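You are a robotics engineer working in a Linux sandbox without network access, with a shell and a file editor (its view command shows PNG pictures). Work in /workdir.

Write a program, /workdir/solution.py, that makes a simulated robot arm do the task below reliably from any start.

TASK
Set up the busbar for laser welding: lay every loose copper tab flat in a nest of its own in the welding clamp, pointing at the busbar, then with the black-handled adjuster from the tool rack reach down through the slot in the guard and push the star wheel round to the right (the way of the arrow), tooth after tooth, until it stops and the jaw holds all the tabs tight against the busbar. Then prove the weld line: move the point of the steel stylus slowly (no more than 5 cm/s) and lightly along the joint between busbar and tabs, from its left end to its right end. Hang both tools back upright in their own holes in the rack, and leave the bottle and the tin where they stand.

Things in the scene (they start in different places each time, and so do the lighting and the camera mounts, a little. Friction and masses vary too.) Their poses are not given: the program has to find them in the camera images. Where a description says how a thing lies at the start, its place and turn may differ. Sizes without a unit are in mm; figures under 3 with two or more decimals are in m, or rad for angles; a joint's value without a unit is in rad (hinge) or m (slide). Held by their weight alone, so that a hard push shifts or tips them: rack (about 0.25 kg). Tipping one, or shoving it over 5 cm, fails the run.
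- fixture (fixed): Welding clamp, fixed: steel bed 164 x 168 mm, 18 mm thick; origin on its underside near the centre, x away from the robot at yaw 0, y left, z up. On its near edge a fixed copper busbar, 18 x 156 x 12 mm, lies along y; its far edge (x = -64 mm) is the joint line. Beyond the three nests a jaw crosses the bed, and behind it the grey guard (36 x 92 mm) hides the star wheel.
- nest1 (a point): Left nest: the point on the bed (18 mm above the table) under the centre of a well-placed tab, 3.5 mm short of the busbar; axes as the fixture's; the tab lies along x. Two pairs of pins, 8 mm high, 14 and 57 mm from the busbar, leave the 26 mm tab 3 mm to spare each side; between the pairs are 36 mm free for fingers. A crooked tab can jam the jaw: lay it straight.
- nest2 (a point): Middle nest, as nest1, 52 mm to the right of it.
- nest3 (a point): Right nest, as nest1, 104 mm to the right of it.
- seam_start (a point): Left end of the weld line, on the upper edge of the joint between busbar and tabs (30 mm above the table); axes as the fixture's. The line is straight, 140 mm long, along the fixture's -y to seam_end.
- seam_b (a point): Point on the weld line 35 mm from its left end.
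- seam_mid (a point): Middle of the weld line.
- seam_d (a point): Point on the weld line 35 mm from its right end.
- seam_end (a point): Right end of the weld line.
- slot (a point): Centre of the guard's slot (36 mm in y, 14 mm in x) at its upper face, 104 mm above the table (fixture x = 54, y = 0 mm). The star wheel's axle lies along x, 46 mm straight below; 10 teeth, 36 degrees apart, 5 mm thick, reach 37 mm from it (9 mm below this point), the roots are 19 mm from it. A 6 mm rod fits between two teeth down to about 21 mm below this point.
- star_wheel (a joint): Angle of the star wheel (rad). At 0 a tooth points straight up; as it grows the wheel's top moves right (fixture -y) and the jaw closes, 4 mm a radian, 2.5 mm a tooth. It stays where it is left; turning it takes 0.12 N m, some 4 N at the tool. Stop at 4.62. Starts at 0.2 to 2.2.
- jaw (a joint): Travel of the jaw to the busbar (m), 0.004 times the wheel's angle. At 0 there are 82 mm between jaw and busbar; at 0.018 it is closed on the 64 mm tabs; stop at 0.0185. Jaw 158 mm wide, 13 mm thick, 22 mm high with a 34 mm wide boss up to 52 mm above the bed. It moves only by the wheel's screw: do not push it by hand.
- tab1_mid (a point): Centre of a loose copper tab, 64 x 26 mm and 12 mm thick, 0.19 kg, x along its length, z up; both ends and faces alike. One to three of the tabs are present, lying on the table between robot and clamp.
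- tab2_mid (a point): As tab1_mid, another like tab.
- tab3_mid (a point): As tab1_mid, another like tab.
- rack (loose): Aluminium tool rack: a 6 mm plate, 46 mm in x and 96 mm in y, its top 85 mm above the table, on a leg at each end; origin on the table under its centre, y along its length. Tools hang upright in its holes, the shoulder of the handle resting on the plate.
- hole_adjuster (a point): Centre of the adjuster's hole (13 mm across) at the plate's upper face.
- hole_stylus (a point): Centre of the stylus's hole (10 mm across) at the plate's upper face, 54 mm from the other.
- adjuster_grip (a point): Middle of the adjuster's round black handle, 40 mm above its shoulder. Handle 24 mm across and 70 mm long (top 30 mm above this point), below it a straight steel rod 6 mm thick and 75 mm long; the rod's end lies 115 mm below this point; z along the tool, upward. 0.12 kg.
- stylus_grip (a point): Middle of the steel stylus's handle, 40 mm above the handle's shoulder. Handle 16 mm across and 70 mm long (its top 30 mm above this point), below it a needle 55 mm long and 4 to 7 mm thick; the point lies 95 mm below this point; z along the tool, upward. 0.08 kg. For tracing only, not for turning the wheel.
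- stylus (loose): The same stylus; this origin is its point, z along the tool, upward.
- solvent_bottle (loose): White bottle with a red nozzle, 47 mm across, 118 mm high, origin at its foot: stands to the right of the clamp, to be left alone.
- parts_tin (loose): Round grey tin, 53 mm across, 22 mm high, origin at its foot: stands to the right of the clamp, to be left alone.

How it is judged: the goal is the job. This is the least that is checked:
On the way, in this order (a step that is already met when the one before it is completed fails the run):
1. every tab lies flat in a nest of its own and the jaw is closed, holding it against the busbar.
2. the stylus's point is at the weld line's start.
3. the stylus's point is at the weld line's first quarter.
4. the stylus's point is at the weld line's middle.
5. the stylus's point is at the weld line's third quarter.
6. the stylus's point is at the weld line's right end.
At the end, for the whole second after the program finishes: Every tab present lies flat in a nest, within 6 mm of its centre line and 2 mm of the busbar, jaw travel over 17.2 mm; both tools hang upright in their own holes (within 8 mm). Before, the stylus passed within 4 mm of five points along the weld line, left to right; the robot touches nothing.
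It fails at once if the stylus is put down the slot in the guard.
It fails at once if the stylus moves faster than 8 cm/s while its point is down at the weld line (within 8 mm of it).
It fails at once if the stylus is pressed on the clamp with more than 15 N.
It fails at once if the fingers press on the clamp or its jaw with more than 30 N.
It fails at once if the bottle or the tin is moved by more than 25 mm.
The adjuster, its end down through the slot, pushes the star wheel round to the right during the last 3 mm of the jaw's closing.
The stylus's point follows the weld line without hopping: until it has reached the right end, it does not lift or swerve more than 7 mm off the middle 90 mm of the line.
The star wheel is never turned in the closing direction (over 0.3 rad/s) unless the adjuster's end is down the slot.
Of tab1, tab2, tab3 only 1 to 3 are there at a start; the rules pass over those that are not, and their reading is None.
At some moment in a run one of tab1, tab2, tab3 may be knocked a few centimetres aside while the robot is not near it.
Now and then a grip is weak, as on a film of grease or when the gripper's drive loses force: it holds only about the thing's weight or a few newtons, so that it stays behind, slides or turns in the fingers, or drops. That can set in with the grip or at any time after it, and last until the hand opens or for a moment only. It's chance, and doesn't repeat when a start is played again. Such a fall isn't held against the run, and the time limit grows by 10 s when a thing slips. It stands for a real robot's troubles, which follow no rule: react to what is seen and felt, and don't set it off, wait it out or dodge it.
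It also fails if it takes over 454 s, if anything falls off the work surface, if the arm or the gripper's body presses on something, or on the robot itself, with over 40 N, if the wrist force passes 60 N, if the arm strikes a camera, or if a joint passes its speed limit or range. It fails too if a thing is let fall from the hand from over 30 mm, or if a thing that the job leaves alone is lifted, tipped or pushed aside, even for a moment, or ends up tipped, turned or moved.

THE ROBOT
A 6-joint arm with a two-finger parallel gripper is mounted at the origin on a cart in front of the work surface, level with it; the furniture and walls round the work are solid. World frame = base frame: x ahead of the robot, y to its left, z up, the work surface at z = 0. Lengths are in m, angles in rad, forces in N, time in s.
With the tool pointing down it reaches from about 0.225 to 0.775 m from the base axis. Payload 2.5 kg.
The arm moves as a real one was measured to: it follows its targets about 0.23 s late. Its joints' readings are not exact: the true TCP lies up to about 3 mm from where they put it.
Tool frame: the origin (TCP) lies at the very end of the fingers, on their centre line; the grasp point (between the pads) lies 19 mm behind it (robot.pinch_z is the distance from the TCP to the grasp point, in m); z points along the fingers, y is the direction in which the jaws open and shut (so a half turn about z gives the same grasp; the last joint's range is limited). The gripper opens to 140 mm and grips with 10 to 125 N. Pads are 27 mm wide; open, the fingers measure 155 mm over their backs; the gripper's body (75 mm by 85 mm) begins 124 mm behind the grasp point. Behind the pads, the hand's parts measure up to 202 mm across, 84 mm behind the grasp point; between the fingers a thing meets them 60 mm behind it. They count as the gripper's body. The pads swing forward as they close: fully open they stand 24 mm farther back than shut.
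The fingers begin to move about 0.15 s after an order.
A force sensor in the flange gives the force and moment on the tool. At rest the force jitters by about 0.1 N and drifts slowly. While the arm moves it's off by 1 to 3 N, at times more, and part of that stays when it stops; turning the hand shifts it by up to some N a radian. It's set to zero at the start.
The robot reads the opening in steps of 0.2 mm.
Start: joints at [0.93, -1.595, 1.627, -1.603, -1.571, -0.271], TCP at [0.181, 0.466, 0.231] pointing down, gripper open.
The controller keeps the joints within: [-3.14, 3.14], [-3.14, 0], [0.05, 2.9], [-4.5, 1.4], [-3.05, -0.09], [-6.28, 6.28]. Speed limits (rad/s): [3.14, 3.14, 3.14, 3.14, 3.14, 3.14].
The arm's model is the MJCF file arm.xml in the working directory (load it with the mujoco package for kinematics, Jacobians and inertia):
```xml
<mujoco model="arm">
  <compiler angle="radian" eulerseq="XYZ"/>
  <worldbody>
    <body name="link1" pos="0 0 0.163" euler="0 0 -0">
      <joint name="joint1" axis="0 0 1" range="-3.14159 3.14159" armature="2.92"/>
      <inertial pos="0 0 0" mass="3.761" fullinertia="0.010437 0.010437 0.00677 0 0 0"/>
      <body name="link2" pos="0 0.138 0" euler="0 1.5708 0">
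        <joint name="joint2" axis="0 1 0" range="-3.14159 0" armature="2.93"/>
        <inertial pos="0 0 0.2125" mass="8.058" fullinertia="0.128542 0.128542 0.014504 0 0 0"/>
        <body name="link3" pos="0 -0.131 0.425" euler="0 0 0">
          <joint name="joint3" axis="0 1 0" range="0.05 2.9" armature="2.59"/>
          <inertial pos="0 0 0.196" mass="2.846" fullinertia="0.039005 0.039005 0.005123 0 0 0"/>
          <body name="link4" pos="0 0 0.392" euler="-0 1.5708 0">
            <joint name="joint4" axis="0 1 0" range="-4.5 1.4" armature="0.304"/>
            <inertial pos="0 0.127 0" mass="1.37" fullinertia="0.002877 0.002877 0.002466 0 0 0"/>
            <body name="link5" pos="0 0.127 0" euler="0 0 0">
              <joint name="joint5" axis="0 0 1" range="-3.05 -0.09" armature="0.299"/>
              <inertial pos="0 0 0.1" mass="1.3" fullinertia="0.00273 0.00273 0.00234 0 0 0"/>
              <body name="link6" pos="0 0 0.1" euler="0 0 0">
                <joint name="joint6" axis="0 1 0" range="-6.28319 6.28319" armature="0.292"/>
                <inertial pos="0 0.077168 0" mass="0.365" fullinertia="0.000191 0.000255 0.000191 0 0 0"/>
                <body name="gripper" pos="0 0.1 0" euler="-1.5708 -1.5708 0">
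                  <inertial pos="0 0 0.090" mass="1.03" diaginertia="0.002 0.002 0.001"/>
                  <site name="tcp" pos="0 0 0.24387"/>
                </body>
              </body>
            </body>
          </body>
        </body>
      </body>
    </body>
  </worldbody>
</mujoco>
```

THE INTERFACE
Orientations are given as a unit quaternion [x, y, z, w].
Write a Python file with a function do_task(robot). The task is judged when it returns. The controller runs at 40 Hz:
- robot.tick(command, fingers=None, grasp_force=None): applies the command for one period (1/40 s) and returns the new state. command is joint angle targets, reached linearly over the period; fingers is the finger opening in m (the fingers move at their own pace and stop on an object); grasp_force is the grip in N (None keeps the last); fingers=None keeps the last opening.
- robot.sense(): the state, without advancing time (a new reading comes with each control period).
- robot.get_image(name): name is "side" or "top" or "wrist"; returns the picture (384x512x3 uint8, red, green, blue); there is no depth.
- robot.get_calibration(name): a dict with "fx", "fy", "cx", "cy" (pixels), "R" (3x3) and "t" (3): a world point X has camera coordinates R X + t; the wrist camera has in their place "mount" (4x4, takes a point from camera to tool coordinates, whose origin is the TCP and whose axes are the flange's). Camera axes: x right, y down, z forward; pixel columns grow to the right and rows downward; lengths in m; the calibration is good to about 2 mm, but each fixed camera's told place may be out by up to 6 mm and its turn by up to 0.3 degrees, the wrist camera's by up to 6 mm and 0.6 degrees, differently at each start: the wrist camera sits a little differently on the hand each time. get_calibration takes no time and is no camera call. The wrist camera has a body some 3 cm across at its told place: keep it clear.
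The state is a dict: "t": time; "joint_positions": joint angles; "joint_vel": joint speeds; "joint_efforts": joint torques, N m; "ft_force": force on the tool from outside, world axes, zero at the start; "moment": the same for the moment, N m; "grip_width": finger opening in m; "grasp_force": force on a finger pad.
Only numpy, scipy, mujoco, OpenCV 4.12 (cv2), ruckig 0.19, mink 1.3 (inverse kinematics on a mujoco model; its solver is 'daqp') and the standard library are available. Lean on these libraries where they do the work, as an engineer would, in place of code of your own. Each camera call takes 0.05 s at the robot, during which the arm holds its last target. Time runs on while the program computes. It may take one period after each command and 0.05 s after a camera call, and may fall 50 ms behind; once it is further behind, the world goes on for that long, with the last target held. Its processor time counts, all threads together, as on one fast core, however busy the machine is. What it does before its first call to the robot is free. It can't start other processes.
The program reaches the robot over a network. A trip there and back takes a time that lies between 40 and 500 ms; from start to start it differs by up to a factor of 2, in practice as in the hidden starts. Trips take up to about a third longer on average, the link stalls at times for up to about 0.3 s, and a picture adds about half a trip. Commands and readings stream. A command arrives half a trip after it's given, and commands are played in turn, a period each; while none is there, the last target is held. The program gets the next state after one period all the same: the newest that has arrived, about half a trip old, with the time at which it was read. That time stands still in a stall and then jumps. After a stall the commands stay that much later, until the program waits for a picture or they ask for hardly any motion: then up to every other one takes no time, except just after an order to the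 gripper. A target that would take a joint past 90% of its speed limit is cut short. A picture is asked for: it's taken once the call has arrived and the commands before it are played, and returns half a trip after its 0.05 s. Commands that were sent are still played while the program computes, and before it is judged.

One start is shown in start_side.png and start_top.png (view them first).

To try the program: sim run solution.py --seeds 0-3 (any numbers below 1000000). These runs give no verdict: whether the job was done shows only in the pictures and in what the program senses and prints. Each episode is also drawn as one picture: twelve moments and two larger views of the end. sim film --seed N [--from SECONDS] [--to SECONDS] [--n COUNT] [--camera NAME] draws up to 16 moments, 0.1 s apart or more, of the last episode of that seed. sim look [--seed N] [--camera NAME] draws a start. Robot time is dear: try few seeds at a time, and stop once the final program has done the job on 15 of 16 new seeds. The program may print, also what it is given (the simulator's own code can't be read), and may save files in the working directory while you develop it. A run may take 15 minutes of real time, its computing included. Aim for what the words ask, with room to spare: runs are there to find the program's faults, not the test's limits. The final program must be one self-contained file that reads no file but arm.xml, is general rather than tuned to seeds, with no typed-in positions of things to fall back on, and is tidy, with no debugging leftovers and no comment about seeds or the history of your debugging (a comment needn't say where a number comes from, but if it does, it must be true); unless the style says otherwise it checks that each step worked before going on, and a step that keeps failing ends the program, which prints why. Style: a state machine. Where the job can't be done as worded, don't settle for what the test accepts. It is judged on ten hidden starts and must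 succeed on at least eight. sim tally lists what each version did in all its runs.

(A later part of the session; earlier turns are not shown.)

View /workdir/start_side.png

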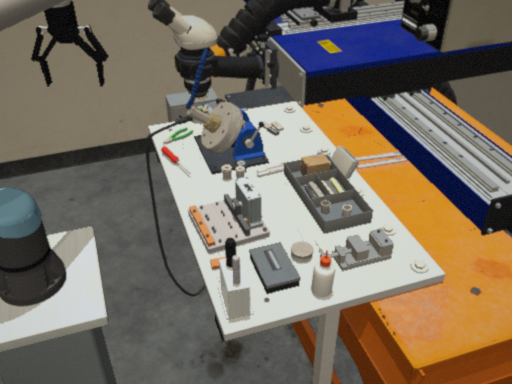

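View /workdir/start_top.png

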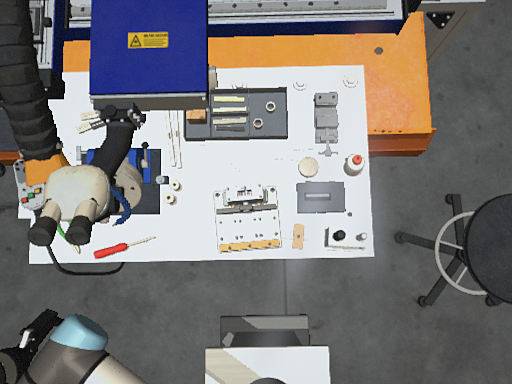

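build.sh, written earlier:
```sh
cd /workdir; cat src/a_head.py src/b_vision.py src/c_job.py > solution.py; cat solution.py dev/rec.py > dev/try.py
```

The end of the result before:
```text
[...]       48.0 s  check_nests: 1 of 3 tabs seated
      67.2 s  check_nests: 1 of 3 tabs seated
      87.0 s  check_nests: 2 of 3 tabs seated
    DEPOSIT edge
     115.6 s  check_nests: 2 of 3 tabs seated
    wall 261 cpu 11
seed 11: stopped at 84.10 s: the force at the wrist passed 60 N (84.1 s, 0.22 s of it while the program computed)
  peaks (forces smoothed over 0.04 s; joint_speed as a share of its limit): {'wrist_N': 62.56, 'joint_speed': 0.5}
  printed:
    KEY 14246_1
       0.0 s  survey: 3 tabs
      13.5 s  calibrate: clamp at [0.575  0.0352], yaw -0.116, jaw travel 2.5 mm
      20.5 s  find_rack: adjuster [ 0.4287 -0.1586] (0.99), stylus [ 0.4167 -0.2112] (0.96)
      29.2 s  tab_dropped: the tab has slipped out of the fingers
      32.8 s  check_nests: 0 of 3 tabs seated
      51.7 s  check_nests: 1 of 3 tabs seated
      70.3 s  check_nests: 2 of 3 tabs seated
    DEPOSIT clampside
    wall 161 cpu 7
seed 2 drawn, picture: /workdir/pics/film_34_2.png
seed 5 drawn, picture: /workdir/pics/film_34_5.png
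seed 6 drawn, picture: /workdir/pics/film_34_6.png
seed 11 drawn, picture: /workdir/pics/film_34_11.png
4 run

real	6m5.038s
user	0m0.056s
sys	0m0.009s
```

```bash
cd /workdir && wc -l src/*.py && cat src/a_head.py
```

```bash
cd /workdir && head -c 29000 src/b_vision.py
```

```bash
cd /workdir && tail -c +29001 src/b_vision.py; cat dev/tail.py dev/load.py dev/rec.py dev/build.sh
```

```bash
cd /workdir && head -c 29000 src/c_job.py
```

```bash
cd /workdir && tail -c +29001 src/c_job.py
```

```text
  355 src/a_head.py
  419 src/b_vision.py
  768 src/c_job.py
 1542 total
"""Set up a busbar for laser welding: load the tabs, close the clamp, prove the seam.

The job is a state machine (class Job). Things are found roughly by the top camera and then
closely by the wrist camera, which is calibrated on the clamp's pins and screws at each start.
Lengths are in m, angles in rad, forces in N; poses are 4x4 matrices.
"""
import copy
import itertools
import os
from collections import Counter, deque
from dataclasses import dataclass

import cv2
import mink
import mujoco
import numpy as np
import ruckig
from scipy.ndimage import map_coordinates
from scipy.optimize import differential_evolution, least_squares
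from scipy.spatial.transform import Rotation

cv2.setNumThreads(1)

MM = 1e-3
PERIOD = 1 / 40

# The clamp, in its own frame.
BED_Z = 18 * MM
SEAM_X, SEAM_Z, SEAM_HALF = -64 * MM, 30 * MM, 70 * MM
BUSBAR_CENTRE, BUSBAR_SIZE = np.array([-73, 0, 24]) * MM, np.array([18, 156, 12]) * MM
NEST_X, NEST_YS = -28.5 * MM, (52 * MM, 0.0, -52 * MM)
SLOT_X, SLOT_Z = 54 * MM, 104 * MM
JAW_OPEN_X, JAW_CLOSED = 18 * MM, 18 * MM
# Its dark pins and screw heads, as upright cylinders: x, y, bottom, top, radius.
LANDMARKS = MM * np.array(
    [(-50, y, 18, 26, 4) for y in (-72, -32, -20, 20, 32, 72)]
    + [(-7, y, 18, 26, 3) for y in (-71, -33, -19, 19, 33, 71)]
    + [(x, y, 104, 105, 3) for x in (40, 68) for y in (-40, 40)]
    + [(68, y, 18, 23, 6) for y in (-74, 74)])

TAB_SIZE = np.array([64, 26, 12]) * MM
CLUTTER_Z = 20 * MM         # assumed height of the edges of unknown things on the table
CLUTTER_MARGIN = 13 * MM    # by which such things may reach beyond the edges that show
LEFT_LIMIT = 0.32           # y of the work space's left side, where the welder's head hangs over the table

# The rack and its tools.
RACK_Z, RACK_SIZE, HOLE_SPACING = 85 * MM, np.array([46, 96, 85]) * MM, 54 * MM
HANDLE_LENGTH = 70 * MM
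GRIP_HEIGHT = 9 * MM        # of the TCP above a tool's shoulder

# The hand as nested boxes, open towards the wrist: half x, half y beyond the opening, z of the lower face.
HAND_PARTS = MM * np.array([(13.5, 8, 0), (13.5, 18, -35), (19, 32, -65), (19, 39, -110), (38, 45, -143)])


@dataclass(eq=False)
class Tool:
    name: str
    radius: float           # of the handle
    rounding: float         # of the handle's top
    shank: float            # length from the shoulder to the tip
    grip: float             # force
    faintness: float        # step in log brightness that counts as a clear edge
    # Arcs that the wrist camera sees of the held tool: the side they face, half their angle, radius,
    # height above the shoulder, and their weight if it is brighter outside them and if it is darker.
    rims: tuple
    hole: np.ndarray = None     # x and y of its hole in the rack, once found
    stands: np.ndarray = None   # x and y where it was last seen hanging

    @property
    def width(self):
        return 2 * self.radius

    def handle(self):
        """Points that span the handle, with the origin in its shoulder."""
        return np.vstack([cylinder(0, 0, 0, HANDLE_LENGTH - self.rounding, self.radius),
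                          cylinder(0, 0, 0, HANDLE_LENGTH, self.radius - self.rounding / 2)])


ADJUSTER = Tool("adjuster", 12 * MM, 8 * MM, 75 * MM, 25, 0.6, (
    (1, 0.8, 11.4 * MM, 0, 1, -1), (-1, 0.8, 11.6 * MM, 62 * MM, 1, -1), (1, 1.4, 3 * MM, -72 * MM, 0.7, 0.2)))
STYLUS = Tool("stylus", 8 * MM, 4 * MM, 55 * MM, 12, 0.25, (
    (1, 0.9, 7.8 * MM, 0, 0.7, 0.2), (-1, 1.2, 7.7 * MM, 67 * MM, 1, 1), (1, 1.2, 6.5 * MM, 70 * MM, -1, 1),
    (1, 1.5, 1.4 * MM, -50 * MM, 0.7, 0.1)))


class Failure(Exception):
    """The job cannot go on."""


# ---------------------------------------------------------------------------- geometry

def pose(xyz=(0, 0, 0), yaw=0.0, pitch=0.0, roll=0.0):
    T = np.eye(4)
    T[:3, :3] = Rotation.from_euler("ZYX", [yaw, pitch, roll]).as_matrix()
    T[:3, 3] = xyz
    return T


def down(xyz, yaw):
    """The hand pointing down, with its camera on the side that yaw points to."""
    return pose(xyz, yaw, roll=np.pi)


def shifted(T, offset):
    T = T.copy()
    T[:3, 3] += offset
    return T


def raised(T, height):
    return shifted(T, (0, 0, height))


def at_height(T, z):
    return raised(T, z - T[2, 3])


def apply(T, points):
    return np.asarray(points) @ T[:3, :3].T + T[:3, 3]


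def yaw_of(T):
    return np.arctan2(T[1, 0], T[0, 0])


def wrap(angle, centre=0.0, period=2 * np.pi):
    return (angle - centre + period / 2) % period - period / 2 + centre


def circle(count):
    angle = np.linspace(0, 2 * np.pi, count, endpoint=False)
    return np.c_[np.cos(angle), np.sin(angle)]


def box(size, centre=(0, 0, 0)):
    return np.array(list(itertools.product((-0.5, 0.5), repeat=3))) * size + centre


def cylinder(x, y, bottom, top, radius, count=24):
    rim = circle(count) * radius + (x, y)
    return np.vstack([np.c_[rim, np.full(count, z)] for z in (bottom, top)])


def unit(vectors):
    return vectors / (np.linalg.norm(vectors, axis=-1, keepdims=True) + 1e-12)


def heading(yaw):
    return np.array([np.cos(yaw), np.sin(yaw), 0.0])


def distance(a, b):
    """Between two poses, seen from above."""
    return np.linalg.norm(a[:2, 3] - b[:2, 3])


def top_face(size, centre):
    """Points all over the upper face of a box."""
    xs, ys = (np.linspace(-side / 2, side / 2, int(side / (4 * MM)) + 2) for side in size[:2])
    return np.stack(np.meshgrid(xs, ys, size[2] / 2), -1).reshape(-1, 3) + centre


def grid(half, step):
    ticks = np.arange(-half, half + step / 2, step)
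    return np.stack(np.meshgrid(ticks, ticks), -1).reshape(-1, 2)


def clearance(hand, opening, obstacles, load=None):
    """Least distance from the hand, and a load (half x, half y, overhang) in it, to obstacle points."""
    parts = HAND_PARTS + (0, opening / 2, 0)
    if load is not None:
        parts = np.vstack([parts, load])
    local = apply(np.linalg.inv(hand), obstacles)
    local[:, :2] = np.abs(local[:, :2])
    beyond = local[:, None] - parts
    beyond[:, 0, 1] = np.maximum(beyond[:, 0, 1], opening / 2 - local[:, 1])    # it is free between the pads
    return (np.linalg.norm(np.maximum(beyond, 0), axis=2) + np.minimum(beyond.max(2), 0)).min()


# ---------------------------------------------------------------------------- the arm

class Kinematics:
    """The arm's model, with the joint offsets that the calibration finds."""

    def __init__(self):
        beside = os.path.join(os.path.dirname(os.path.abspath(globals().get("__file__", "."))), "arm.xml")
        self.model = mujoco.MjModel.from_xml_path(beside if os.path.exists(beside) else "arm.xml")
        self.data = mujoco.MjData(self.model)
        self.configuration = mink.Configuration(self.model)
        self.task = mink.FrameTask("tcp", "site", position_cost=1.0, orientation_cost=0.3)
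        self.offsets = np.zeros(6)

    def forward(self, joints, offsets=None):
        self.data.qpos[:] = joints + (self.offsets if offsets is None else offsets)
        mujoco.mj_kinematics(self.model, self.data)
        T = np.eye(4)
        T[:3, :3] = self.data.site_xmat[0].reshape(3, 3)
        T[:3, 3] = self.data.site_xpos[0]
        return T

    def inverse(self, T, near):
        self.configuration.update(near + self.offsets)
        self.task.set_target(mink.SE3.from_matrix(T))
        for _ in range(10):
            step = mink.solve_ik(self.configuration, [self.task], 1.0, "daqp", damping=1e-9)
            self.configuration.integrate_inplace(step, 1.0)
            if np.abs(self.task.compute_error(self.configuration)).max() < 1e-5:
                return self.configuration.q - self.offsets
        raise Failure(f"the point {T[:3, 3].round(3)} is out of reach")


class Arm:
    """Straight-line moves, guarded moves and the gripper."""

    def __init__(self, robot, kinematics):
        self.robot, self.kinematics = robot, kinematics
        self.state = robot.sense()
        self.joints = np.array(self.state["joint_positions"])
        self.forces = deque([np.zeros(3)], maxlen=12)
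        self.zero = np.zeros(3)
        self.load_width = 0.0       # of the thing in the fingers

    @property
    def target(self):
        return self.kinematics.forward(self.joints)

    @property
    def actual(self):
        return self.kinematics.forward(self.state["joint_positions"])

    @property
    def width(self):
        return self.state["grip_width"]

    def force(self, readings=3):
        """The force on the hand since the last tare, averaged over the newest readings."""
        return np.mean(list(self.forces)[-readings:], axis=0) - self.zero

    def tick(self, T=None, **gripper):
        if T is not None:
            self.joints = self.kinematics.inverse(T, self.joints)
        self.state = self.robot.tick(self.joints, **gripper)
        self.forces.append(np.array(self.state["ft_force"]))

    def hold(self, seconds):
        for _ in range(round(seconds / PERIOD)):
            self.tick()

    def settle(self, watch=None):
        """Wait until the readings show the arm at rest on its target; True if watch() fires first."""
        start = self.state["t"]
        while self.state["t"] - start < 2.0:
            self.tick()
            if watch and watch():
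                return True
            # Under a load the joints give, and then only the time tells that the commands have arrived.
            there = np.abs(self.state["joint_positions"] - self.joints).max() < 4e-4
            if (there or self.state["t"] - start > 1.1) and np.abs(self.state["joint_vel"]).max() < 5e-3:
                break
        return False

    def tare(self, settle=True):
        if settle:
            self.settle()
            self.hold(0.2)
        self.zero = np.mean(list(self.forces)[-8:], axis=0)

    def line(self, goal, speed, acceleration=0.6):
        """The poses, a period apart, of a jerk-limited straight move."""
        start = self.target
        travel = goal[:3, 3] - start[:3, 3]
        spin = wrap(yaw_of(goal) - yaw_of(start))
        swing = np.arctan2(goal[1, 3], goal[0, 3]) - np.arctan2(start[1, 3], start[0, 3])
        if abs(spin) > 0.5 and abs(self.joints[5] + swing - spin) > 5.95:   # the long way round spares the last joint
            spin -= np.sign(spin) * 2 * np.pi
        tilt = Rotation.from_matrix((pose(yaw=-spin) @ goal)[:3, :3] @ start[:3, :3].T).as_rotvec()
        length = max(np.linalg.norm(travel), 1e-5)
        angle = max(np.linalg.norm(tilt) + abs(spin), 1e-5)
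        plan = ruckig.InputParameter(1)
        plan.current_position, plan.target_position = [0.0], [1.0]
        plan.max_velocity = [min(speed / length, 1.5 / angle)]
        plan.max_acceleration = [min(acceleration / length, 3.5 / angle)]
        plan.max_jerk = [8 * plan.max_acceleration[0]]
        trajectory = ruckig.Trajectory(1)
        ruckig.Ruckig(1).calculate(plan, trajectory)
        for k in range(1, int(trajectory.duration / PERIOD) + 2):
            s = trajectory.at_time(min(k * PERIOD, trajectory.duration))[0][0]
            T = shifted(start, s * travel)
            rotation = Rotation.from_rotvec([0, 0, s * spin]) * Rotation.from_rotvec(s * tilt)
            T[:3, :3] = rotation.as_matrix() @ start[:3, :3]
            yield T

    def move(self, goal, speed=0.25):
        for T in self.line(goal, speed):
            self.tick(T)

    def guarded(self, limit, *legs, wait=True, along=None):
        """Follow (goal, speed) legs; True if stopped by a force over the limit or by losing the load.

        After a force the hand goes back to where it was felt. The readings lag behind the commands,
        so the end of a move is watched only if it is waited for.
        """
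        def pushed():
            return (np.linalg.norm(self.force()) if along is None else self.force(4) @ along) > limit

        def stop():
            return pushed() or self.lost()

        for T in itertools.chain.from_iterable(self.line(*leg) for leg in legs):
            self.tick(T)
            if stop():
                break
        else:
            if not (wait and self.settle(stop)):
                return False
        if not self.lost():
            self.move(self.actual, 0.1)
        return True

    def lost(self):
        return self.width < self.load_width - 4 * MM

    def grip(self, width, force=None):
        """Close the fingers; True if they stop on something about this wide."""
        held = -6 * MM < self.fingers(0.0, force) - width < 3 * MM      # the fingers flex, so it reads low
        self.load_width = self.width if held else 0.0
        return held

    def release(self, width, force=None, wait=True):
        self.load_width = 0.0
        self.fingers(width, force, wait)

    def reachable(self, goal):
        joints = self.joints
        try:
            for T in list(self.line(goal, 1.0))[::4] + [goal]:
                joints = self.kinematics.inverse(T, joints)
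        except Failure:
            return False
        return -2.8 < joints[4] < -0.35

    def fingers(self, width, force=None, wait=True):
        """Order an opening and wait until the fingers are there or have stopped on something."""
        self.tick(fingers=width, grasp_force=force)
        start, before, widths = self.state["t"], self.width, deque(maxlen=6)
        while wait and self.state["t"] - start < 4.0:
            last = self.state["t"]
            self.tick()
            if self.state["t"] > last:
                widths.append(self.width)
            under_way = abs(self.width - before) > MM or self.state["t"] - start > 1.5
            stopped = under_way and len(widths) == widths.maxlen and np.ptp(widths) < 0.3 * MM
            if stopped or abs(self.width - width) < 0.5 * MM:
                break
        return self.width
```

```text


# ---------------------------------------------------------------------------- vision

class View:
    """A picture and the pose of the camera that took it."""

    def __init__(self, image, calibration, camera, joints=None):
        self.image = np.asarray(image, np.float32)
        self.focal = np.array([calibration["fx"], calibration["fy"]])
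        self.centre = np.array([calibration["cx"], calibration["cy"]])
        self.camera, self.joints = camera, joints
        self.log = np.log(self.image.mean(2) + 8)   # edges keep their height in shadow

    def seen_from(self, camera):
        """The same picture with its camera's pose given in another frame."""
        view = copy.copy(self)
        view.camera = camera
        return view

    def project(self, points, camera=None):
        camera = self.camera if camera is None else camera
        local = (np.asarray(points) - camera[:3, 3]) @ camera[:3, :3]
        return local[..., :2] / local[..., 2:] * self.focal + self.centre

    def on_plane(self, pixels, z):
        """Where the pixels' rays meet the level plane at height z."""
        flat = (np.asarray(pixels, float) - self.centre) / self.focal
        rays = np.concatenate([flat, np.ones_like(flat[..., :1])], -1) @ self.camera[:3, :3].T
        return self.camera[:3, 3] + rays * (z - self.camera[2, 3]) / rays[..., 2:]

    def silhouette(self, points, margin=0):
        mask = np.zeros(self.log.shape, np.uint8)
        hull = cv2.convexHull(np.round(self.project(points) * 16).astype(np.int32))
        cv2.fillConvexPoly(mask, hull, 1, shift=4)
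        return grown(mask, margin)

    def copper(self):
        """Positive on copper, in light or shadow, and negative elsewhere."""
        red, green, blue = np.moveaxis(self.image, 2, 0)
        total = red + green + blue + 30
        warm = (red - blue) / total - 0.13
        not_red = (green - 0.27 * red) / total
        not_yellow = (red - green) / total - 0.045
        return np.minimum(warm, 4 * np.minimum(not_red, not_yellow))

    def edges(self, step):
        slopes = [cv2.Sobel(self.log, cv2.CV_32F, *order, scale=1 / 4) for order in ((1, 0), (0, 1))]
        return np.hypot(*slopes) > step

    def contrast(self, pixels, normals, step=0.6):
        """From -1 to 1: how much brighter it is just ahead of each pixel than just behind it."""
        return np.tanh((sample(self.log, pixels + normals) - sample(self.log, pixels - normals)) / step)


def sample(image, pixels):
    return map_coordinates(image, [pixels[..., 1], pixels[..., 0]], order=1, mode="nearest")


def blobs(mask, smallest):
    count, labels, stats, centres = cv2.connectedComponentsWithStats(mask.astype(np.uint8))
    return [(labels == k, centres[k]) for k in range(1, count) if stats[k, cv2.CC_STAT_AREA] >= smallest]


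def grown(mask, margin):
    return cv2.dilate(mask.astype(np.uint8), np.ones((2 * margin + 1,) * 2, np.uint8)) > 0


def pixels_of(mask):
    return np.argwhere(mask)[:, ::-1].astype(float)


def hull_edges(pixels):
    """Corners of the convex hull, and the outward normal of the edge that starts at each."""
    corners = pixels[cv2.convexHull(pixels.astype(np.float32), returnPoints=False)[:, 0]]
    edges = np.roll(corners, -1, 0) - corners
    return corners, unit(edges[:, ::-1] * (1, -1))


def outline(pixels, count):
    """Evenly spaced points on the convex hull, with their outward normals."""
    corners, normals = hull_edges(pixels)
    closed = np.vstack([corners, corners[:1]])
    along = np.r_[0, np.cumsum(np.linalg.norm(np.diff(closed, axis=0), axis=1))]
    at = (np.arange(count) + 0.5) / count * along[-1]
    points = np.c_[np.interp(at, along, closed[:, 0]), np.interp(at, along, closed[:, 1])]
    return points, normals[np.searchsorted(along, at) - 1]


def in_work_area(point):
    return 0.28 < np.hypot(point[0], point[1]) < 0.76 and abs(point[1]) < 0.36


def bar_in(view, mask, z):
    """Centre, direction, length and width of a blob that is taken to lie at height z."""
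    flat = view.on_plane(pixels_of(mask), z)[:, :2]
    variances, axes = np.linalg.eigh(np.cov(flat.T))
    width, length = np.sqrt(12 * np.maximum(variances, 0))
    return flat.mean(0), np.arctan2(axes[1, 1], axes[0, 1]), length, width


def rough_clamp(top):
    """The clamp's pose, from the long copper busbar in the top view."""
    for mask, _ in blobs(top.copper() > 0, 150):
        centre, direction, length, width = bar_in(top, mask, SEAM_Z)
        if in_work_area(centre) and 135 * MM < length < 185 * MM and width < 32 * MM:
            yaw = wrap(direction + np.pi / 2, 0, np.pi)
            return pose((*centre, 0), yaw) @ pose((-BUSBAR_CENTRE[0], 0, 0))
    return None


def rough_adjuster(top):
    """Where the black handle stands, from the top view."""
    height = RACK_Z + HANDLE_LENGTH / 2
    best, best_score = None, 0.6
    for level in (60, 90, 120, 150):
        dark = (top.image.max(2) < level).astype(np.uint8)
        for mask, centre in blobs(cv2.morphologyEx(dark, cv2.MORPH_OPEN, np.ones((5, 5), np.uint8)), 40):
            point = top.on_plane(centre, height)
            if mask.sum() < 260 and in_work_area(point):
                handle = cylinder(*point[:2], RACK_Z, RACK_Z + HANDLE_LENGTH, 12 * MM)
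                points, normals = outline(top.project(handle), 24)
                score = top.contrast(points, 2 * normals).mean()
                if score > best_score:
                    best, best_score = point[:2], score
    return best


def table_edge(top, clamp):
    """The x at which the bright table begins, in front of the clamp."""
    xs, ys = np.arange(0.25, clamp[0, 3], 2 * MM), clamp[1, 3] + np.linspace(-0.15, 0.15, 21)
    brightness = sample(top.image.mean(2), top.project(np.stack(np.broadcast_arrays(xs, ys[:, None], 0.0), -1)))
    return np.median(xs[np.argmax(brightness > 0.7 * np.percentile(brightness, 90), axis=1)])


def best_shift(view, points, normals, reach):
    """The shift of an outline that best makes it dark inside and bright outside, and its score."""
    best = np.zeros(2)
    for half, step in ((reach, 1.0), (0.8, 0.2)):
        shifts = best + grid(half, step)
        scores = view.contrast(points + shifts[:, None], normals).mean(1)
        best = shifts[scores.argmax()]
    return best, scores.max()


def find_landmarks(view, clamp, reach):
    """The clamp's landmarks near their expected places: their indices and their centres' pixels."""
    outlines = [outline(view.project(apply(clamp, cylinder(*mark))), 20) for mark in LANDMARKS]
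    pins = [np.vstack(part)[::2] for part in zip(*outlines[:12])]
    common, _ = best_shift(view, *pins, reach)
    found = [best_shift(view, points + common, normals, 3) for points, normals in outlines]
    seen = np.array([score > 0.55 for _, score in found])
    pixels = view.project(apply(clamp, landmark_centres())) + common + [shift for shift, _ in found]
    return np.flatnonzero(seen), pixels[seen]


def landmark_centres():
    return np.c_[LANDMARKS[:, :2], LANDMARKS[:, 2:4].mean(1)]


def calibrate(views, kinematics, told_mount, rough):
    """Fit the clamp's pose, the wrist camera's mount and the joint offsets to views of the clamp.

    Returns those three and the typical misfit in pixels.
    """
    spread = np.r_[20 * MM, 20 * MM, 0.05, [4 * MM] * 3, [0.006] * 3, [0.002] * 4]

    def unpack(x):
        x = x * spread
        clamp = shifted(rough @ pose(yaw=x[2]), (x[0], x[1], 0))
        return clamp, shifted(told_mount @ pose((0, 0, 0), *x[6:9]), x[3:6]), np.r_[0, x[9:], 0]

    def misfits(x):
        clamp, mount, offsets = unpack(x)
        centres = apply(clamp, landmark_centres())
        return np.concatenate([
            (view.project(centres[seen], kinematics.forward(view.joints, offsets) @ mount) - pixels).ravel()
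            for view, (seen, pixels) in zip(views, sightings)])

    x = np.zeros(len(spread))
    for reach in (24, 3):
        clamp, mount, offsets = unpack(x)
        for view in views:
            view.camera = kinematics.forward(view.joints, offsets) @ mount
        sightings = [find_landmarks(view, clamp, reach) for view in views]
        x = least_squares(lambda x: np.r_[misfits(x) / 0.25, x], x, loss="soft_l1", max_nfev=40).x
    enough = min(len(seen) for seen, _ in sightings) >= 8
    return (*unpack(x), np.median(np.abs(misfits(x))) if enough else np.inf)


def handle_scores(views, places, tool):
    """For each place, how well the views show the outline of the tool's handle standing there."""
    middle = places.mean(0)
    shape = tool.handle() + (*middle, RACK_Z)
    ends = [(*middle, RACK_Z), (*middle, RACK_Z + HANDLE_LENGTH)]
    scores = np.zeros(len(places))
    for view in views:
        points, normals = outline(view.project(shape), 40)
        foot, head = view.project(ends)
        up = np.clip((points - foot) @ (head - foot) / (np.sum((head - foot) ** 2) + 1e-9), 0, 1)[:, None]
        low, high = (view.project(np.c_[places - middle, np.zeros(len(places))] + end)[:, None] for end in ends)
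        edges = view.contrast(points + (low - foot) * (1 - up) + (high - head) * up, normals, tool.faintness)
        scores += np.maximum(edges, -0.5 * edges).mean(1) / len(views)
    return scores


def find_handle(views, guesses, tool, reach):
    """The best place for a handle within reach of any of the guesses, and its score."""
    best, best_score = None, -1.0
    for guess in guesses:
        places = guess + grid(reach, 1 * MM)
        scores = handle_scores(views, places, tool)
        if scores.max() > best_score:
            best, best_score = places[scores.argmax()], scores.max()
    places = best + grid(1 * MM, 0.2 * MM)
    scores = handle_scores(views, places, tool)
    return places[scores.argmax()], scores.max()


def tab_outlines(view, clamp):
    """For each copper blob of about a tab's size: its mask and the points of its outline."""
    copper = view.copper()
    busbar = view.silhouette(apply(clamp, box(BUSBAR_SIZE, BUSBAR_CENTRE)), 1)
    beside_busbar = grown(busbar, 1)
    found = []
    for mask, centre in blobs((copper > 0) & ~busbar, 30):
        point = view.on_plane(centre, TAB_SIZE[2])
        area = mask.sum() * (view.camera[2, 3] - point[2]) ** 2 / view.focal.prod()
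        behind_clamp = apply(np.linalg.inv(clamp), point)[0] > 0.06
        red, green, blue = np.median(view.image[mask], axis=0)
        too_red = green - blue < 0.26 * (red - blue)
        if not in_work_area(point) or behind_clamp or too_red or not 450 * MM**2 < area < 6000 * MM**2:
            continue
        near = grown(mask, 1)
        fine = cv2.resize(np.where(near & ~busbar, copper, -0.13), None, fx=3, fy=3) > 0
        contours, _ = cv2.findContours(fine.astype(np.uint8), cv2.RETR_EXTERNAL, cv2.CHAIN_APPROX_NONE)
        points = (max(contours, key=len)[::4, 0] - 1) / 3
        found.append((mask, points[sample(beside_busbar.astype(float), points) < 0.5]))
    return found


def outside(view, shape, points):
    """How many pixels each point lies outside the silhouette of a convex shape."""
    corners, normals = hull_edges(view.project(shape))
    return (points @ normals.T - np.sum(corners * normals, 1)).max(1)


def fit_tab(sightings, start, size=TAB_SIZE):
    """Fit a tab's pose to (view, outline) pairs, and say what share of the outlines it explains.

    With one view the tab keeps its height and stays level; with more it may also rise and tilt.
    """
    corners = box(size)

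    def tab(x):
        x = np.r_[x, np.zeros(6 - len(x))]
        return pose(start[:3, 3] + x[[0, 1, 3]], yaw_of(start) + x[2], x[4], x[5])

    def residuals(x):
        # The dim side faces may or may not have passed for copper, so an outline may run anywhere over them.
        shape = apply(tab(x), corners)
        return np.concatenate([np.maximum(outside(view, shape, points), 0)
                               + np.minimum(outside(view, shape[1::2], points), 0) for view, points in sightings])

    scale = np.array([MM, MM, 0.03, MM, 0.05, 0.05])[:3 if len(sightings) == 1 else 6]
    x = np.zeros(len(scale))
    for loss in ("soft_l1", "cauchy"):
        x = least_squares(residuals, x, x_scale=scale, loss=loss, f_scale=0.7, max_nfev=20, xtol=1e-4).x
    return tab(x), np.mean(np.abs(residuals(x)) < 1.2)


def flat_tab(view, mask, points, floor, size=TAB_SIZE):
    """The pose of a tab that lies level at height floor, and how well that fits."""
    centre, direction, _, _ = bar_in(view, mask, floor + size[2])
    return fit_tab([(view, points)], pose((*centre, floor + size[2] / 2), direction), size)


def clutter_round(shape, view, top):
    """Points on whatever stands close to a convex shape on the table.

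    They are the strong edges in the close view that the first top view shows too, so no shadows of the arm.
    """
    points = view.on_plane(pixels_of(view.edges(0.6) & ~view.silhouette(shape, 3)), CLUTTER_Z)
    points = points[np.linalg.norm(points - shape.mean(0), axis=1) < 80 * MM]
    lasting = grown(top.edges(0.25) & ~grown(top.copper() > 0, 3), 1)
    return points[sample(lasting.astype(float), top.project(points)) > 0.5]


def tab_in_hand(view, top):
    """How far a held tab's centre lies ahead of the TCP, or None if it has slid, tilted or gone.

    The view's camera is given in the tool frame, and top is the z there of the tab's upper face.
    """
    xs = np.arange(-46, 46, 0.2) * MM
    lines = np.stack(np.broadcast_arrays(xs[:, None], np.array([-2, 0, 2]) * MM, top), -1)
    copper = np.r_[False, sample(view.copper(), view.project(lines)).mean(1) > 0, False]
    runs = xs[np.minimum(np.flatnonzero(np.diff(copper)), len(xs) - 1)].reshape(-1, 2)
    runs = runs[runs[:, 1] - runs[:, 0] > 18 * MM]
    if len(runs) != 2:
        return None
    # The dark spot in the tab's centre parts its two halves; the nearer end face may show as well.
    centre = (runs[0, 1] + runs[1, 0]) / 2
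    behind, ahead = centre - runs[0, 0] - TAB_SIZE[0] / 2, runs[1, 1] - centre - TAB_SIZE[0] / 2
    return centre if abs(behind) < 1.2 * MM and -1.2 * MM < ahead < 3.4 * MM else None


def held_poses(slides, turns, shifts):
    """Poses in the hand of a tool (origin in its shoulder, z up) that has moved between the pads."""
    slide, turn, shift = (values.ravel() for values in np.meshgrid(slides, turns, shifts))
    pivot = (GRIP_HEIGHT + slide - HANDLE_LENGTH) / 2
    lever = GRIP_HEIGHT + slide - pivot
    poses = np.tile(np.eye(4), (len(slide), 1, 1))
    poses[:, :3, :3] = Rotation.from_euler("YX", np.c_[turn, np.full_like(turn, np.pi)]).as_matrix()
    poses[:, 0, 3], poses[:, 2, 3] = shift + lever * np.sin(turn), pivot + lever * np.cos(turn)
    return poses


AS_GRIPPED = held_poses(0.0, 0.0, 0.0)[0]
HELD_POSES = held_poses(np.arange(-16, 57, 1.0) * MM, np.arange(-0.5, 0.505, 0.01), 0.0)


def tool_scores(view, tool, poses):
    """For each pose in the hand, how well the view shows the tool's edges there.

    The view's camera is given in the tool frame.
    """
    scores = np.zeros(len(poses))
    for side, span, radius, z, brighter, darker in tool.rims:
        angles = np.linspace(-span, span, 9)
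        outward = side * np.c_[np.cos(angles), np.sin(angles), np.zeros(9)]
        turned = np.einsum("nij,kj->nki", poses[:, :3, :3], outward)
        points = radius * turned + (poses[:, :3, 3] + z * poses[:, :3, 2])[:, None]
        pixels = view.project(points)
        normals = view.project(points + MM * turned) - pixels
        contrast = view.contrast(pixels, unit(normals), tool.faintness)
        scores += np.maximum(brighter * contrast, -darker * contrast).mean(1)
    return scores / sum(max(rim[4:]) for rim in tool.rims)


def still_held(view, tool, held):
    """Whether the view shows the tool where it is believed to be in the hand, as well as anywhere else."""
    nudges = itertools.product((-0.6 * MM, 0, 0.6 * MM), (-MM, 0, MM), (-0.006, 0, 0.006))
    near = np.array([held @ pose((x, 0, z), pitch=turn) for x, z, turn in nudges])
    return tool_scores(view, tool, near).max() > tool_scores(view, tool, HELD_POSES).max() - 0.1


def find_held(views, tool):
    """The tool's pose in the hand; where the views leave it open, a slide is likelier than a turn."""
    scores = np.mean([tool_scores(view, tool, HELD_POSES) for view in views], axis=0)
    return HELD_POSES[np.argmax(scores - 0.3 * np.abs(HELD_POSES[:, 0, 2]))]


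def changed_places(before, after):
    """Pixels of the larger patches, other than copper, in which two top views differ."""
    change = after.log - before.log
    change = np.abs(cv2.GaussianBlur(change - np.median(change), (0, 0), 1))
    patches = blobs((change > 0.15) & ~grown((before.copper() > 0) | (after.copper() > 0), 2), 25)
    patches = [(mask, centre) for mask, centre in patches if in_work_area(after.on_plane(centre, 0))]
    return [centre for mask, centre in sorted(patches, key=lambda patch: -change[patch[0]].sum())]


def fallen_scores(views, tool, middles, yaws, slopes, blur=1.0):
    """How well the views show a tool with its handle's middle at these points and its top turned these ways."""
    axes = np.c_[np.cos(yaws) * np.cos(slopes), np.sin(yaws) * np.cos(slopes), np.sin(slopes)][:, None]
    r, rod = tool.radius - 0.3 * MM, min(3 * MM, tool.radius / 3.2)
    # Points on its outline: along and across the tool, and the same for the outward normal.
    edge = [(h, side * r, 0, side) for h in np.linspace(4, 58, 6) * MM for side in (1, -1)]
    edge += [(h, side * rod, 0, side) for h in np.linspace(0.15, 0.75, 4) * -tool.shank for side in (1, -1)]
    edge += [(HANDLE_LENGTH, side * r / 4, 1, 0) for side in (1, 0, -1)] + [(0, side * 0.7 * r, -1, 0) for side in (1, -1)]
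    along, across, out_along, out_across = np.array(edge).T[..., None]
    scores = np.zeros(len(middles))
    for view in views:
        sideways = unit(np.cross(axes, middles[:, None] - view.camera[:3, 3]))
        points = middles[:, None] + (along - HANDLE_LENGTH / 2) * axes + across * sideways
        pixels = view.project(points)
        normals = unit(view.project(points + MM * (out_along * axes + out_across * sideways)) - pixels)
        contrast = view.contrast(pixels, blur * normals, tool.faintness)
        scores += np.maximum(contrast, -0.3 * contrast).mean(1) / len(views)
    return scores


def find_fallen(views, tool, near):
    """A fallen tool near a place: its pose (origin in its shoulder, x upwards) and its score."""
    bounds = np.array([(near[0] - 0.045, near[0] + 0.045), (near[1] - 0.045, near[1] + 0.045),
                       (tool.radius - 2 * MM, 0.19), (-2 * np.pi, 2 * np.pi), (-0.5, 1.45)])

    def cost(x, blur=1.0):
        return -fallen_scores(views, tool, x[:3].T, x[3], x[4], blur)

    random = np.random.default_rng(0)
    starts = random.uniform(*bounds.T, (40000, 5))
    starts[:, 3] /= 2
    starts[:15000, 2], starts[:15000, 4] = tool.radius, 0.0         # most often it lies on the table
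    starts[15000:30000, 2], starts[15000:30000, 4] = random.uniform((0.015, -0.3), (0.05, 0.3), (15000, 2)).T
    results = [differential_evolution(cost, bounds, init=group[np.argsort(cost(group.T, 2.5))[:40]], rng=0, tol=1e-3,
                                      maxiter=120, polish=False, vectorized=True, updating="deferred")
               for group in np.split(starts, (15000, 30000))]
    best = min(results, key=lambda result: result.fun)
    x, y, z, yaw, slope = best.x
    if z < tool.radius + 6 * MM and abs(slope) < 0.15:
        z, slope = tool.radius, 0.0
    return pose((x, y, z), yaw + np.pi, slope - np.pi / 2) @ pose((0, 0, -HANDLE_LENGTH / 2)), -best.fun


def red_nozzles(top):
    red, green, _ = np.moveaxis(top.image, 2, 0)
    places = [top.on_plane(centre, 0.1) for _, centre in blobs((red > 100) & (green < 0.45 * red), 20)]
    return [place[:2] for place in places if in_work_area(place)]


def jaw_travel(view, clamp):
    """The jaw's travel, from the edges of its dark wings; the view is from above the nests."""
    travels = np.arange(-1, 20, 0.1) * MM
    normal = unit(np.diff(view.project(apply(clamp, [(0, 0, BED_Z), (-MM, 0, BED_Z)])), axis=0)[0])
    scores = np.zeros(len(travels))
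    for side, depth, z, ys in ((1, 0, BED_Z, np.arange(22, 31)), (-1, 13 * MM, BED_Z + 22 * MM, np.arange(58, 77, 2))):
        edge = np.stack(np.broadcast_arrays((JAW_OPEN_X + depth - travels)[:, None], np.r_[ys, -ys] * MM, z), -1)
        scores += view.contrast(view.project(apply(clamp, edge)), side * normal).mean(1)
    return travels[scores.argmax()] + 0.3 * MM     # the edges read that much short
```

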